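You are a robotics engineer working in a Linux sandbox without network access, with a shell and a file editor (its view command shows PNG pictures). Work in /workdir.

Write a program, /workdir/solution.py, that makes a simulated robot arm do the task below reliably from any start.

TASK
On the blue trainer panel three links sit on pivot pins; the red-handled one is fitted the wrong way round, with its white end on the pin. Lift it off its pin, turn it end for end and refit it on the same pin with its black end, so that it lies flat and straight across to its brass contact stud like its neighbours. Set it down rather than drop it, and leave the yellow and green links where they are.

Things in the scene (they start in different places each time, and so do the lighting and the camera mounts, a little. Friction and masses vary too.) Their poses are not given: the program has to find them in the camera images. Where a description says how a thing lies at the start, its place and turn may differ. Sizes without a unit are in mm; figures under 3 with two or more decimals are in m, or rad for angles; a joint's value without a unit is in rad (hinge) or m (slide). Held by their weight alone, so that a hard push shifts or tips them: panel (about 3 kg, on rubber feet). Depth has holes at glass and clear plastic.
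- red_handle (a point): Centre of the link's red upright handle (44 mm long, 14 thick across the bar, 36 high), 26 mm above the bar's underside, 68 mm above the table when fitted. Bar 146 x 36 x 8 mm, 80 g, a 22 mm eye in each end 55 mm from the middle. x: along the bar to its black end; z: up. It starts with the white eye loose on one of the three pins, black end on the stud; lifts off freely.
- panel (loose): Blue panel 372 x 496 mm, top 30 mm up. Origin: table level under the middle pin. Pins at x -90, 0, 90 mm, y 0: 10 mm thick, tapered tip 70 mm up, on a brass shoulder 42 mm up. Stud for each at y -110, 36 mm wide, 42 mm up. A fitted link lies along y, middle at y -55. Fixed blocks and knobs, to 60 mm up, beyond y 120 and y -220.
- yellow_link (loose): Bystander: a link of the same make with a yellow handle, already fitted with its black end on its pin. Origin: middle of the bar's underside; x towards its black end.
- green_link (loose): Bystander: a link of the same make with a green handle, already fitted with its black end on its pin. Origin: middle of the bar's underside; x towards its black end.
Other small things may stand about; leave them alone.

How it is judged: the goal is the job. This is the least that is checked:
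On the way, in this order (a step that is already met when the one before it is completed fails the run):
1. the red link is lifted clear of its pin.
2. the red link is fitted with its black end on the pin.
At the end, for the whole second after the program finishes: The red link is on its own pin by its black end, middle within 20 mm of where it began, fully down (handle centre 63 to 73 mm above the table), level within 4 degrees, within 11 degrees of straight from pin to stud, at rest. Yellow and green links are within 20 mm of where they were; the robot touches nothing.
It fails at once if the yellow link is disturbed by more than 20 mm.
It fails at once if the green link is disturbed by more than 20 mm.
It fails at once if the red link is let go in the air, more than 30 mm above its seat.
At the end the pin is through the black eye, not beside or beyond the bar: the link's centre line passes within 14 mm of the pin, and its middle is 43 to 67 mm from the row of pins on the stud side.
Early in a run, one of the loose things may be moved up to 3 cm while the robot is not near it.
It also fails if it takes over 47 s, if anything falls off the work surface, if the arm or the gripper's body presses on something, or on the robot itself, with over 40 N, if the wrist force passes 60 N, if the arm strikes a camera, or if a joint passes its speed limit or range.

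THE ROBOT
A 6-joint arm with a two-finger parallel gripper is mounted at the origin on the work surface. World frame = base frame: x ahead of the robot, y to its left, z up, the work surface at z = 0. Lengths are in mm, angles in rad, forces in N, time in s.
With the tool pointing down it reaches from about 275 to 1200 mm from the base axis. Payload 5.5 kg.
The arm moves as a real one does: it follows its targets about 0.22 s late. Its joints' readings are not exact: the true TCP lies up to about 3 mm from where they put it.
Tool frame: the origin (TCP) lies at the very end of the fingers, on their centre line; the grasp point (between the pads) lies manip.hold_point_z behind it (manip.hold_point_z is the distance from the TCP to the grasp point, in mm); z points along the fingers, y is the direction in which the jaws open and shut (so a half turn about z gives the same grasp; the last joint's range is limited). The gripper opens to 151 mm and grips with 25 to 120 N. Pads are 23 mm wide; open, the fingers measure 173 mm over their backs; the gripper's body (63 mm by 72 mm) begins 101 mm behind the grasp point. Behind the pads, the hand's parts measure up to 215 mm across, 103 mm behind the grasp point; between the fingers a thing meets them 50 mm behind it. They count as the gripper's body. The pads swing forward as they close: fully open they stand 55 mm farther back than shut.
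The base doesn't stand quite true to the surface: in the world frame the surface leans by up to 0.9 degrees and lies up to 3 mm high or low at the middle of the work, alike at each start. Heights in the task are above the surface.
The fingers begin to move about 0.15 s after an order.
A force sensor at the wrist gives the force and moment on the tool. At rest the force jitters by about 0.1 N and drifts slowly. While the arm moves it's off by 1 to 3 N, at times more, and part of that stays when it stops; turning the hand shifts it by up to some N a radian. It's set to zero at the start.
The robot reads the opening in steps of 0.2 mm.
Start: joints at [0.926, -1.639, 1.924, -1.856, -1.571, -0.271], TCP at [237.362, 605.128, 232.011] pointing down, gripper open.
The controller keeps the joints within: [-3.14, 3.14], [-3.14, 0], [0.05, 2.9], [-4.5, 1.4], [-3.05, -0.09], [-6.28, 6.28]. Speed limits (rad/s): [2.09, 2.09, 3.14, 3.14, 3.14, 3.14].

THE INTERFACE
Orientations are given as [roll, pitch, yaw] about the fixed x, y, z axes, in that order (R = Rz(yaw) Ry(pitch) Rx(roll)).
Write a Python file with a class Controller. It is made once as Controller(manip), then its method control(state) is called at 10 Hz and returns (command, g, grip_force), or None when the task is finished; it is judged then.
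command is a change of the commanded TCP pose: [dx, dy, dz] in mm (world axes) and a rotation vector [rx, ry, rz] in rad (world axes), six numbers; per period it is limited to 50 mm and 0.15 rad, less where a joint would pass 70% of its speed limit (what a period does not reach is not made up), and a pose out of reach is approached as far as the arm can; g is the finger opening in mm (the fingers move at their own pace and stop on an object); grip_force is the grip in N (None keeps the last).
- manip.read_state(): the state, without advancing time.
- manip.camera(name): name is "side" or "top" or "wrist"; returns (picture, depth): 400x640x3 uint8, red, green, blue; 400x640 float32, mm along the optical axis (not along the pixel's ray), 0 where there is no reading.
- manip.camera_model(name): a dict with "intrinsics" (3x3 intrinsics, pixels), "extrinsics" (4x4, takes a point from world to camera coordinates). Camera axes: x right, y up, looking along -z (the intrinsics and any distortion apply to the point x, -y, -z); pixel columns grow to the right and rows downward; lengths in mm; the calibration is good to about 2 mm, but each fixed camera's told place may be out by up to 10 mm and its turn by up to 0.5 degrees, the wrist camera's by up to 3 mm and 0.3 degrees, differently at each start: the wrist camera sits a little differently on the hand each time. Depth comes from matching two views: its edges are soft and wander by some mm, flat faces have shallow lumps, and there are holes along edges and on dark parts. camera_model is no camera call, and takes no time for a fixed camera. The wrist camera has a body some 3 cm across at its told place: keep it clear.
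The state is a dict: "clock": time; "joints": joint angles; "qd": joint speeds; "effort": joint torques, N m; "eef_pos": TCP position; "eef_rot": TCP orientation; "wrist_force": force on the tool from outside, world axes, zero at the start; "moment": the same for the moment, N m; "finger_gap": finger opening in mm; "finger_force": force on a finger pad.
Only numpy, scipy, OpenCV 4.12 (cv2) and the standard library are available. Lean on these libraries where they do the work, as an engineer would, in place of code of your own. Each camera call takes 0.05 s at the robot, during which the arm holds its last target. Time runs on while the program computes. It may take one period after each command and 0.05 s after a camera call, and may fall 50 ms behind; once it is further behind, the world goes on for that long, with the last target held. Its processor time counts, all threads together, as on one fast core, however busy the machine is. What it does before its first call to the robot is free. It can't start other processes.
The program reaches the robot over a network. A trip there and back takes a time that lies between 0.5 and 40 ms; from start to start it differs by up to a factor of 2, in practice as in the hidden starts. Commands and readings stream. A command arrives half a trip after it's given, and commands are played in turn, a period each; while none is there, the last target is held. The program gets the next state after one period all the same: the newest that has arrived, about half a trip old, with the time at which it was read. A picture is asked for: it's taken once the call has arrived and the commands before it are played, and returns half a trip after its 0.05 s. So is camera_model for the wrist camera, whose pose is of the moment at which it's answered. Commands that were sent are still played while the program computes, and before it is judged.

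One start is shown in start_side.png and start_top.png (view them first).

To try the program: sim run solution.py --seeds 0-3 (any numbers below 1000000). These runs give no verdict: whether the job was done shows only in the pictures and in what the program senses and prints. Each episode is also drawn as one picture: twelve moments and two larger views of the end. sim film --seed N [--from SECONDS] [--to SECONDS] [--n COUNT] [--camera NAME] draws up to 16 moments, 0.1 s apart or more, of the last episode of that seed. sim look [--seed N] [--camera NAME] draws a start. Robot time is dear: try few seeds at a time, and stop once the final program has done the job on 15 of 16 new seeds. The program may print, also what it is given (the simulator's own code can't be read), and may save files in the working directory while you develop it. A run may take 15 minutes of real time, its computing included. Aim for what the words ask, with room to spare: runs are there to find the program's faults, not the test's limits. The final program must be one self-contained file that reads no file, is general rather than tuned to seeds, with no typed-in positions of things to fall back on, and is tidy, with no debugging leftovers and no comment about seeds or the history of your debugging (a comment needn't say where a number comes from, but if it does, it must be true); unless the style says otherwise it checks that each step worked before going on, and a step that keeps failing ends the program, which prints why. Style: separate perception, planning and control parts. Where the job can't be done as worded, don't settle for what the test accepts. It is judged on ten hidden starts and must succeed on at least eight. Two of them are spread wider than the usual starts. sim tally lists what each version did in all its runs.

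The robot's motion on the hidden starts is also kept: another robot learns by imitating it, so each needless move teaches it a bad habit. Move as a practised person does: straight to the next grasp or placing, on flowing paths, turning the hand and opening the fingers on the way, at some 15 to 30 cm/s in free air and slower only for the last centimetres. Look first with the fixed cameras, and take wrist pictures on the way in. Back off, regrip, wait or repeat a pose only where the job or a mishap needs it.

View /workdir/start_side.png

View /workdir/start_top.png

```bash
cd /workdir; ls -la; sim --help; sim run --help; sim look --help; sim film --help; nproc; python3 -c "import cv2,scipy,numpy;print(cv2.__version__,scipy.__version__,numpy.__version__)"
```

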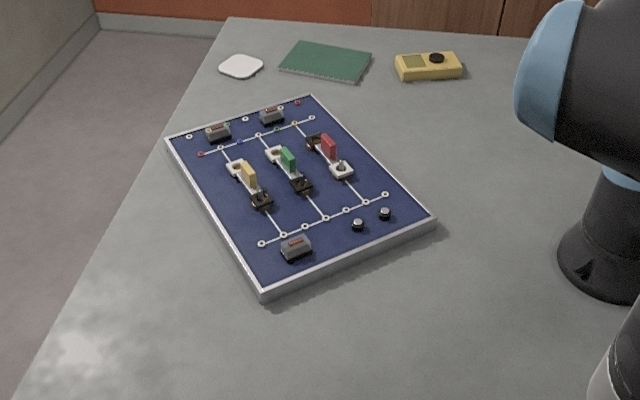

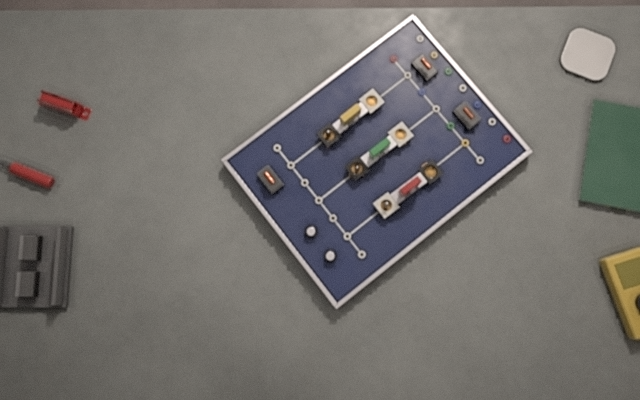

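```text
total 692
drwxr-xr-x  3 agent agent   4096 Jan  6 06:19 .
drwxr-xr-x 23 root  root    4096 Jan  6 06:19 ..
drwxr-xr-x  2 agent agent   4096 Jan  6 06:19 pics
-rw-r--r--  1 agent agent 341800 Jan  1  1970 start_side.png
-rw-r--r--  1 agent agent 351870 Jan  1  1970 start_top.png
usage: sim [-h] {run,look,film,tally} ...

positional arguments:
  {run,look,film,tally}

options:
  -h, --help            show this help message and exit
usage: sim run [-h] [--seeds SEEDS] [--film] program

positional arguments:
  program

options:
  -h, --help     show this help message and exit
  --seeds SEEDS
  --film
usage: sim look [-h] [--seed SEED] [--camera CAMERA]

options:
  -h, --help       show this help message and exit
  --seed SEED
  --camera CAMERA
usage: sim film [-h] [--seed SEED] [--from START] [--to STOP] [--n N]
                [--camera CAMERA]

options:
  -h, --help       show this help message and exit
  --seed SEED
  --from START
  --to STOP
  --n N
  --camera CAMERA
4
4.12.0 1.16.1 2.3.5
```

```bash
cd /workdir; for s in 1 2 3 4 5 6; do sim look --seed $s --camera top; done; sim look --seed 1 --camera wrist; sim look --seed 1; ls pics; sim tally
```

```text
picture: /workdir/pics/look_1.png
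picture: /workdir/pics/look_2.png
picture: /workdir/pics/look_3.png
picture: /workdir/pics/look_4.png
picture: /workdir/pics/look_5.png
picture: /workdir/pics/look_6.png
picture: /workdir/pics/look_7.png
picture: /workdir/pics/look_8.png
look_1.png
look_2.png
look_3.png
look_4.png
look_5.png
look_6.png
look_7.png
look_8.png
no runs yet
```

```bash
cd /workdir; python3 -c "
import cv2,numpy as np
ims=[cv2.imread(f'pics/look_{i}.png') for i in range(1,9)]
print([i.shape for i in ims])
ims=[cv2.resize(i,(640,400)) for i in ims]
cv2.imwrite('m.png',np.vstack([np.hstack(ims[i:i+2]) for i in range(0,8,2)]))"
```

View /workdir/m.png

```text
[(400, 640, 3), (400, 640, 3), (400, 640, 3), (400, 640, 3), (400, 640, 3), (400, 640, 3), (400, 640, 3), (400, 640, 3)]
```

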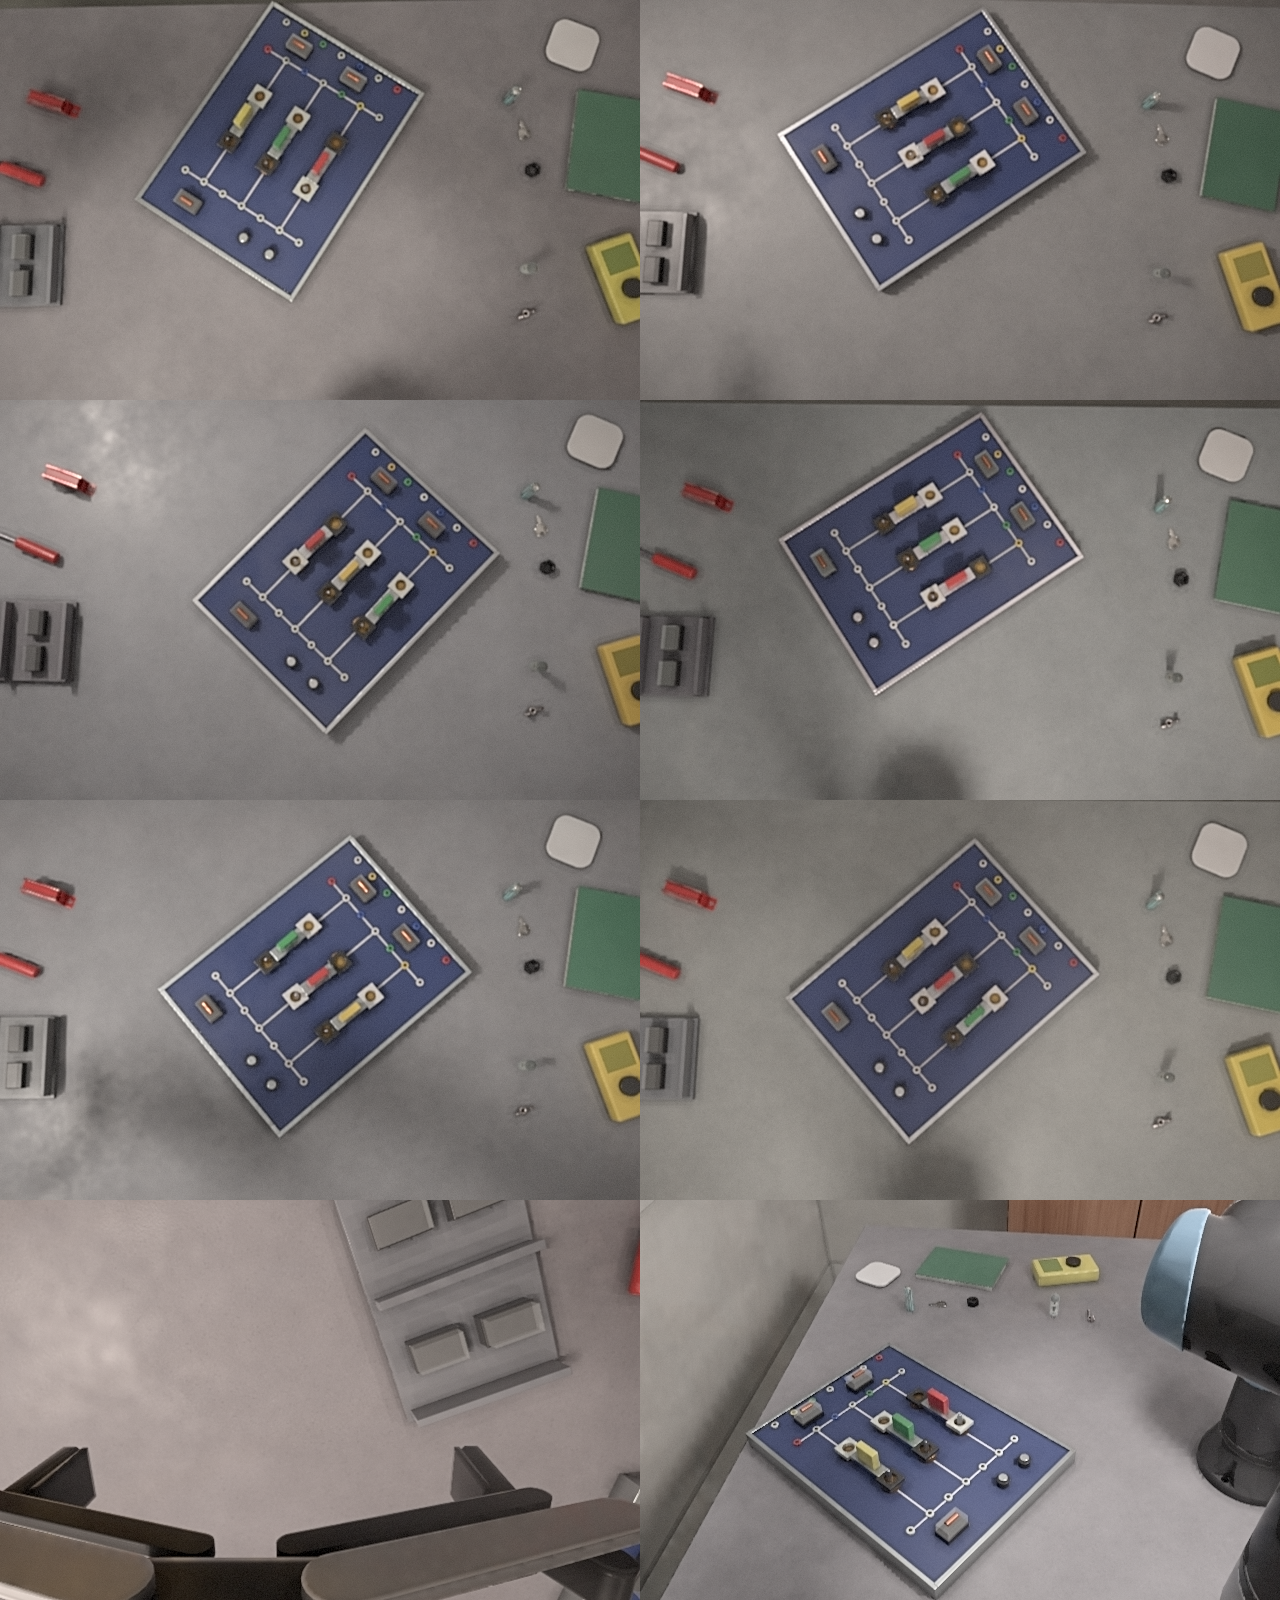

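```bash
cd /workdir; mkdir -p data; cat > probe.py <<'E'
import numpy as np, pickle
class Controller:
    def __init__(s, m):
        s.m=m; d={}
        print([a for a in dir(m) if not a.startswith('_')], m.hold_point_z)
        for n in ('top','side','wrist'):
            d[n]=(m.camera(n), m.camera_model(n)); print(n,d[n][1])
        d['state']=m.read_state(); print(d['state'])
        pickle.dump(d,open('/workdir/data/p0.pkl','wb'))
    def control(s,st): return None
E
sim run probe.py --seeds 1
```

```text
seed 1: ran (1.46 s)
  peaks (forces smoothed over 0.04 s; joint_speed as a share of its limit): {'wrist_N': 0.04, 'joint_speed': 0.0}
  printed:
    ['Unreachable', 'camera', 'camera_model', 'hold_point_z', 'read_state'] 18.0
    top {'intrinsics': array([[604.83256647,   0.        , 325.30215762],
           [  0.        , 604.83256647, 186.04958155],
           [  0.        ,   0.        ,   1.        ]]), 'extrinsics': array([[-1.97907363e-02, -9.99593314e-01, -2.05312778e-02,
            -1.27402262e+01],
           [ 9.87901986e-01, -2.27101991e-02,  1.53407670e-01,
            -5.34688354e+02],
           [-1.53811551e-01, -1.72468394e-02,  9.87949671e-01,
            -1.15365782e+03],
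           [ 0.00000000e+00,  0.00000000e+00,  0.00000000e+00,
             1.00000000e+00]])}
    side {'intrinsics': array([[611.84124548,   0.        , 322.34593326],
           [  0.        , 611.84124548, 202.06894195],
           [  0.        ,   0.        ,   1.        ]]), 'extrinsics': array([[-9.90293440e-01, -1.37682463e-01, -1.90379175e-02,
             5.24138022e+02],
           [ 8.14151077e-02, -6.85612837e-01,  7.23399349e-01,
            -1.16206240e+02],
           [-1.12652045e-01,  7.14827655e-01,  6.90167328e-01,
            -1.11913795e+03],
           [ 0.00000000e+00,  0.00000000e+00,  0.00000000e+00,
             1.00000000e+00]])}
    wrist {'intrinsics': array([[440.25017181,   0.        , 316.87960879],
           [  0.        , 440.25017181, 204.15990903],
           [  0.        ,   0.        ,   1.        ]]), 'extrinsics': array([[ 9.31380027e-01, -3.64047537e-01,  7.97632401e-04,
            -1.81609629e+01],
           [ 3.46537483e-01,  8.85906663e-01, -3.08352327e-01,
            -5.56894775e+02],
           [ 1.11548277e-01,  2.87469608e-01,  9.51271889e-01,
            -6.58595258e+02],
           [ 0.00000000e+00,  0.00000000e+00,  0.00000000e+00,
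             1.00000000e+00]])}
    {'clock': 0.1583, 'joints': array([ 0.92599867, -1.638709  ,  1.9242086 , -1.85629969, -1.57080865,
           -0.27100089]), 'qd': array([ 7.80000220e-04, -6.22414784e-04, -4.98873435e-04, -4.37629565e-04,
           -4.98689858e-04,  9.54589438e-05]), 'effort': array([ 1.82920162e-01, -4.10751854e+01, -4.70161978e+01, -4.49158764e+00,
           -3.42677372e-02, -4.09197082e-03]), 'eef_pos': array([237.3624418 , 605.12144616, 232.01072709]), 'eef_rot': array([ 3.14157977e+00, -3.26411574e-07,  1.19699956e+00]), 'wrist_force': array([ 0.00931977,  0.08233472, -0.02897172]), 'moment': array([-0.00056967,  0.00876241,  0.00080825]), 'finger_force': 0.0, 'finger_gap': 150.72}
1 run
```

```bash
cd /workdir; cat > v.py <<'E'
import pickle,numpy as np,cv2
from scipy.spatial.transform import Rotation as R
np.set_printoptions(precision=3,suppress=True)
d=pickle.load(open('data/p0.pkl','rb'))
for n in('top','side','wrist'): print(n,np.linalg.inv(d[n][1]['extrinsics'])[:3,3])
T=np.eye(4);T[:3,:3]=R.from_euler('xyz',d['state']['eef_rot']).as_matrix();T[:3,3]=d['state']['eef_pos']
print(np.linalg.inv(T)@np.linalg.inv(d['wrist'][1]['extrinsics']))
def cloud(dep,m):
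    K=m['intrinsics'];v,u=np.mgrid[:400,:640]
    p=np.stack([(u-K[0,2])/K[0,0]*dep,-(v-K[1,2])/K[1,1]*dep,-dep],-1)
    E=np.linalg.inv(m['extrinsics']);return p@E[:3,:3].T+E[:3,3]
o=[]
for n in('top','side','wrist'):
    (im,dep),m=d[n];P=cloud(dep,m)
    z=cv2.applyColorMap(np.clip((P[...,2]+10)*2.4,0,255).astype('u1'),cv2.COLORMAP_TURBO);z[dep==0]=0
    o.append(np.hstack([im[...,::-1],z]))
cv2.imwrite('m.png',np.vstack(o))
E
python3 v.py
```

View /workdir/m.png

```text
top [ 350.522  -44.775 1221.52 ]
side [402.438 792.483 866.434]
wrist [283.365 676.071 454.798]
[[   0.001    0.951    0.308   82.849]
 [   1.      -0.001   -0.001   16.921]
 [  -0.001    0.308   -0.951 -222.787]
 [   0.       0.       0.       1.   ]]
```

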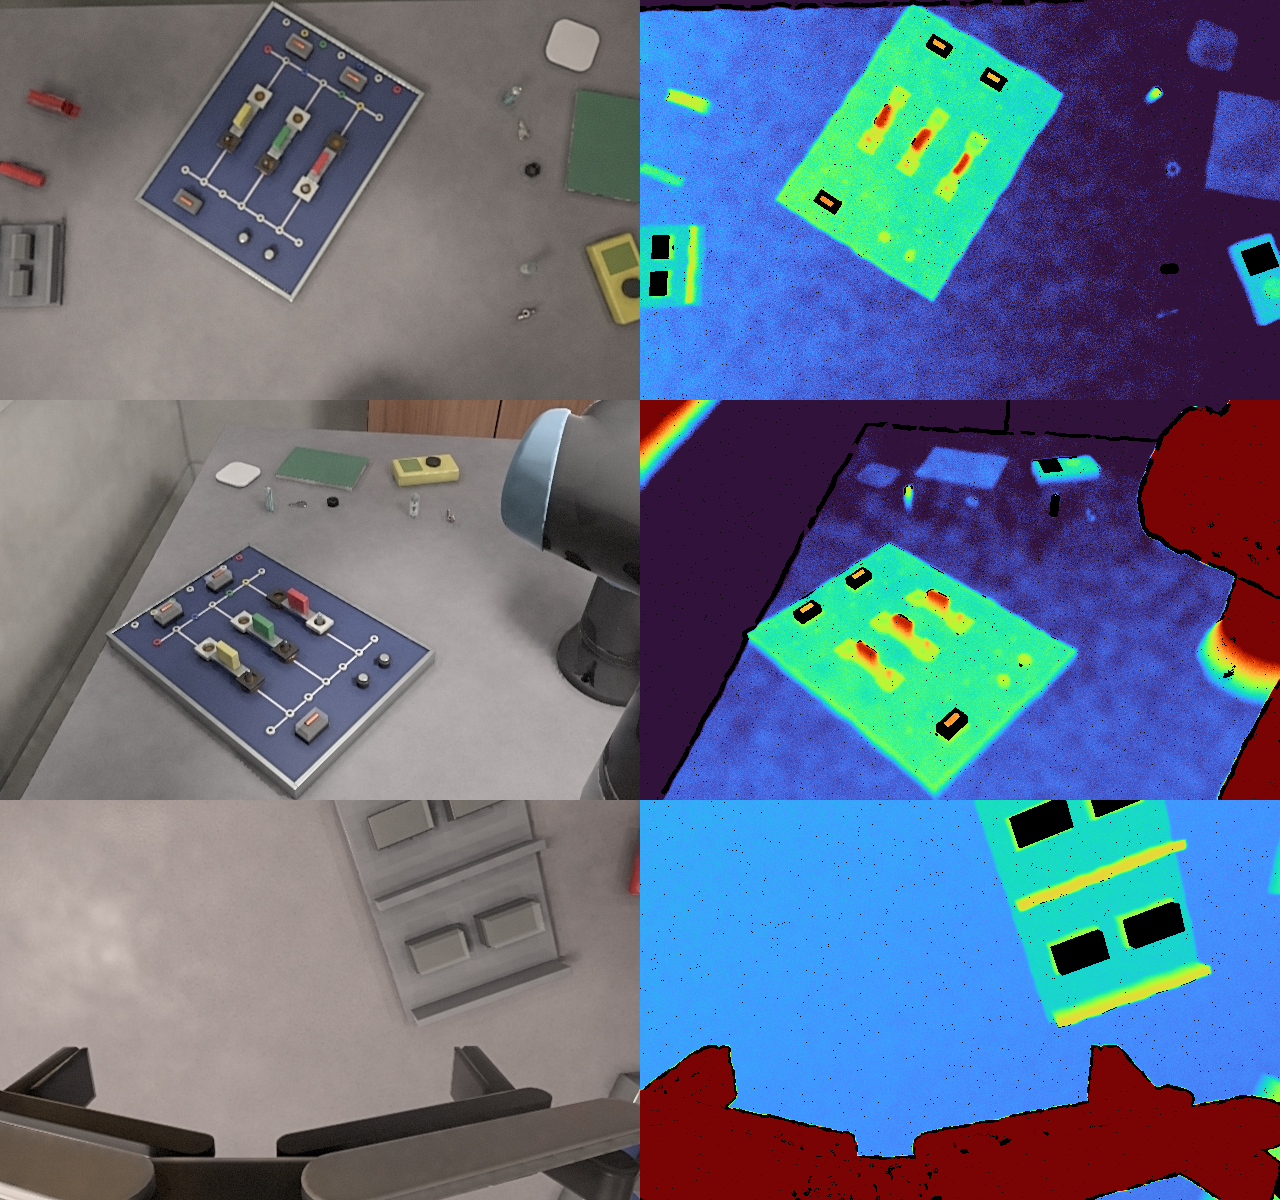

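```bash
cd /workdir; cat > probe.py <<'E'
import numpy as np, pickle, cv2
from scipy.spatial.transform import Rotation as R
def cloud(dep,m):
    K=m['intrinsics'];v,u=np.mgrid[:400,:640]
    p=np.stack([(u-K[0,2])/K[0,0]*dep,-(v-K[1,2])/K[1,1]*dep,-dep],-1)
    E=np.linalg.inv(m['extrinsics']);return p@E[:3,:3].T+E[:3,3]
class Controller:
    def __init__(s, m):
        s.m=m; s.shots=[]; s.log=[]; s.g=151; s.gen=s.run()
    def shot(s,tag,n='wrist'):
        a=s.m.read_state(); m0=s.m.camera_model(n); b=s.m.read_state(); im,dep=s.m.camera(n); c=s.m.read_state(); m1=s.m.camera_model(n); d=s.m.read_state()
        print(tag,[round(x['clock'],4) for x in (s.st,a,b,c,d)], s.st['eef_pos'].round(1), s.st['finger_gap'], s.st['wrist_force'].round(1))
        s.shots.append(dict(tag=tag,im=im,dep=dep,m0=m0,m1=m1,st=[a,b,c,d])); return im,dep,m1
    def move(s,p,yaw,T,shots=()):
        p0,y0=s.p.copy(),s.yaw; n=int(T*10)
        for i in range(1,n+1):
            u=i/n;u=u*u*(3-2*u); q=p0+(p-p0)*u; y=y0+(yaw-y0)*u
            c=np.r_[q-s.p,0,0,y-s.yaw]; s.p,s.yaw=q,y
            yield c
            if i in shots: s.shot(f'mov{i}')
    def wait(s,n):
        for i in range(n): yield np.zeros(6)
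    def find(s,im,dep,m):
        P=cloud(dep,m);h=cv2.cvtColor(im,cv2.COLOR_RGB2HSV).astype(int)
        blue=(abs(h[...,0]-115)<12)&(h[...,1]>70)&(dep>0); zp=np.median(P[blue][:,2]); c=np.median(P[blue],0)
        red=((h[...,0]<8)|(h[...,0]>170))&(h[...,1]>100)&(dep>0)&(P[...,2]>zp+45)&(P[...,2]<zp+70)&(np.linalg.norm(P-c,axis=2)<200)
        q=P[red];c=q.mean(0);w,v=np.linalg.eigh(np.cov(q[:,:2].T));a=v[:,1]
        if a[1]>0:a=-a
        print('found',c,zp,np.degrees(np.arctan2(a[1],a[0])))
        return c,np.arctan2(a[1],a[0]),zp-30
    def run(s):
        s.p=s.st['eef_pos'].copy(); s.yaw=s.st['eef_rot'][2]
        s.shot('start')
        c,yaw,z=s.find(*s.shot('top','top')); s.g=50
        yield from s.move(np.r_[c[:2],z+170],yaw,3,(20,24,27))
        yield from s.wait(6)
        c,yaw,z=s.find(*s.shot('h170'))
        yield from s.move(np.r_[c[:2],z+110],yaw,1,(5,)); yield from s.wait(5); s.shot('h110')
        yield from s.move(np.r_[c[:2],z+58],yaw,1); yield from s.wait(5); s.shot('h58')
        s.g=0; yield from s.wait(10); s.shot('grip')
        yield from s.move(np.r_[c[:2],z+120],yaw,1); yield from s.wait(5); s.shot('lift')
        yield from s.move(np.r_[c[:2],z+120],yaw+np.pi,3.3,(12,17,22,25,28)); yield from s.wait(5); s.shot('turned')
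        yield from s.move(np.r_[c[:2],z+95],yaw+np.pi,.7); yield from s.wait(5); s.shot('low')
        pickle.dump((s.shots,s.log),open('/workdir/data/p1.pkl','wb'))
    def control(s,st):
        s.st=st; s.log.append((st,getattr(s,'p',None),getattr(s,'yaw',None)))
        c=next(s.gen,None)
        return None if c is None else (c,s.g,40)
E
sim run probe.py --seeds 2; python3 -c "
import pickle,cv2,numpy as np
S,L=pickle.load(open('data/p1.pkl','rb'))
ims=[cv2.putText(s['im'][...,::-1].copy(),s['tag'],(5,20),0,.7,(0,255,255),2) for s in S[2:]]
ims+=[ims[0]*0]*(-len(ims)%3)
cv2.imwrite('m.png',np.vstack([np.hstack(ims[i:i+3]) for i in range(0,len(ims),3)]))"
```

View /workdir/m.png

```text
seed 2: ran (16.5 s, 0.12 s of it while the program computed)
  peaks (forces smoothed over 0.04 s; joint_speed as a share of its limit): {'wrist_N': 7.22, 'joint_speed': 0.44}
  printed:
    start [0.0, 0.0, 0.0, 0.05, 0.0583] [237.4 605.1 232. ] 150.72 [0. 0. 0.]
    top [0.0, 0.0583, 0.0583, 0.1083, 0.1083] [237.4 605.1 232. ] 150.72 [0. 0. 0.]
    found [631.05875543  20.41457429  95.28586499] 42.56754332036098 -57.20712693661346
    mov20 [2.1583, 2.1583, 2.1583, 2.2083, 2.2083] [490.9 232.3 200.5] 49.92 [-0.1  0.2  0.1]
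    mov24 [2.6083, 2.6083, 2.6083, 2.6667, 2.6667] [560.2 127.9 191.8] 49.92 [-0.4  0.4 -0.1]
    mov27 [2.9667, 2.9667, 2.9667, 3.0167, 3.0167] [600.5  66.8 186.6] 49.92 [ 0.1 -0.8  0.6]
    h170 [3.9167, 3.9167, 3.9167, 3.975, 3.975] [631.   20.5 182.6] 49.92 [-0.4  0.   0.2]
    found [625.19118719  20.66380838  88.00644296] 32.32252698140809 -57.79656222259252
    mov5 [4.475, 4.475, 4.475, 4.525, 4.525] [629.9  20.4 166.9] 49.92 [-0.8  0.4  0.8]
    h110 [5.525, 5.525, 5.525, 5.5833, 5.5833] [625.2  20.7 112.5] 49.92 [-0.6 -0.1  0.1]
    h58 [7.0833, 7.0833, 7.0833, 7.1333, 7.1333] [625.2  20.7  60.4] 49.92 [-0.4  0.   0.2]
    grip [8.1333, 8.1333, 8.1333, 8.1917, 8.1917] [625.5  20.6  60.7] 12.288 [-0.9 -0.3  4. ]
    lift [9.6917, 9.6917, 9.6917, 9.7417, 9.7417] [625.1  20.7 122.1] 12.288 [-0.3 -0.1 -0.9]
    mov12 [10.9417, 10.9417, 10.9417, 11.0, 11.0] [625.1  20.7 122.2] 12.288 [-0.3 -0.4 -0.7]
    mov17 [11.5, 11.5, 11.5, 11.55, 11.55] [625.1  20.7 122.2] 12.288 [-0.4  0.  -1.3]
    mov22 [12.05, 12.05, 12.05, 12.1083, 12.1083] [625.1  20.7 122.2] 12.288 [ 0.  -0.2 -0.9]
    mov25 [12.4083, 12.4083, 12.4083, 12.4583, 12.4583] [625.1  20.7 122.2] 12.288 [-0.   0.3 -0.6]
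    mov28 [12.7583, 12.7583, 12.7583, 12.8167, 12.8167] [625.1  20.7 122.2] 12.288 [ 0.4 -0.2 -0.6]
    turned [13.8167, 13.8167, 13.8167, 13.8667, 13.8667] [625.1  20.7 122.2] 12.288 [ 0.2  0.  -1. ]
    low [15.0667, 15.0667, 15.0667, 15.125, 15.125] [625.1  20.7  97.3] 12.288 [-0.1  0.2 -0.7]
seed 2 drawn, picture: /workdir/pics/film_2_2.png
1 run
```

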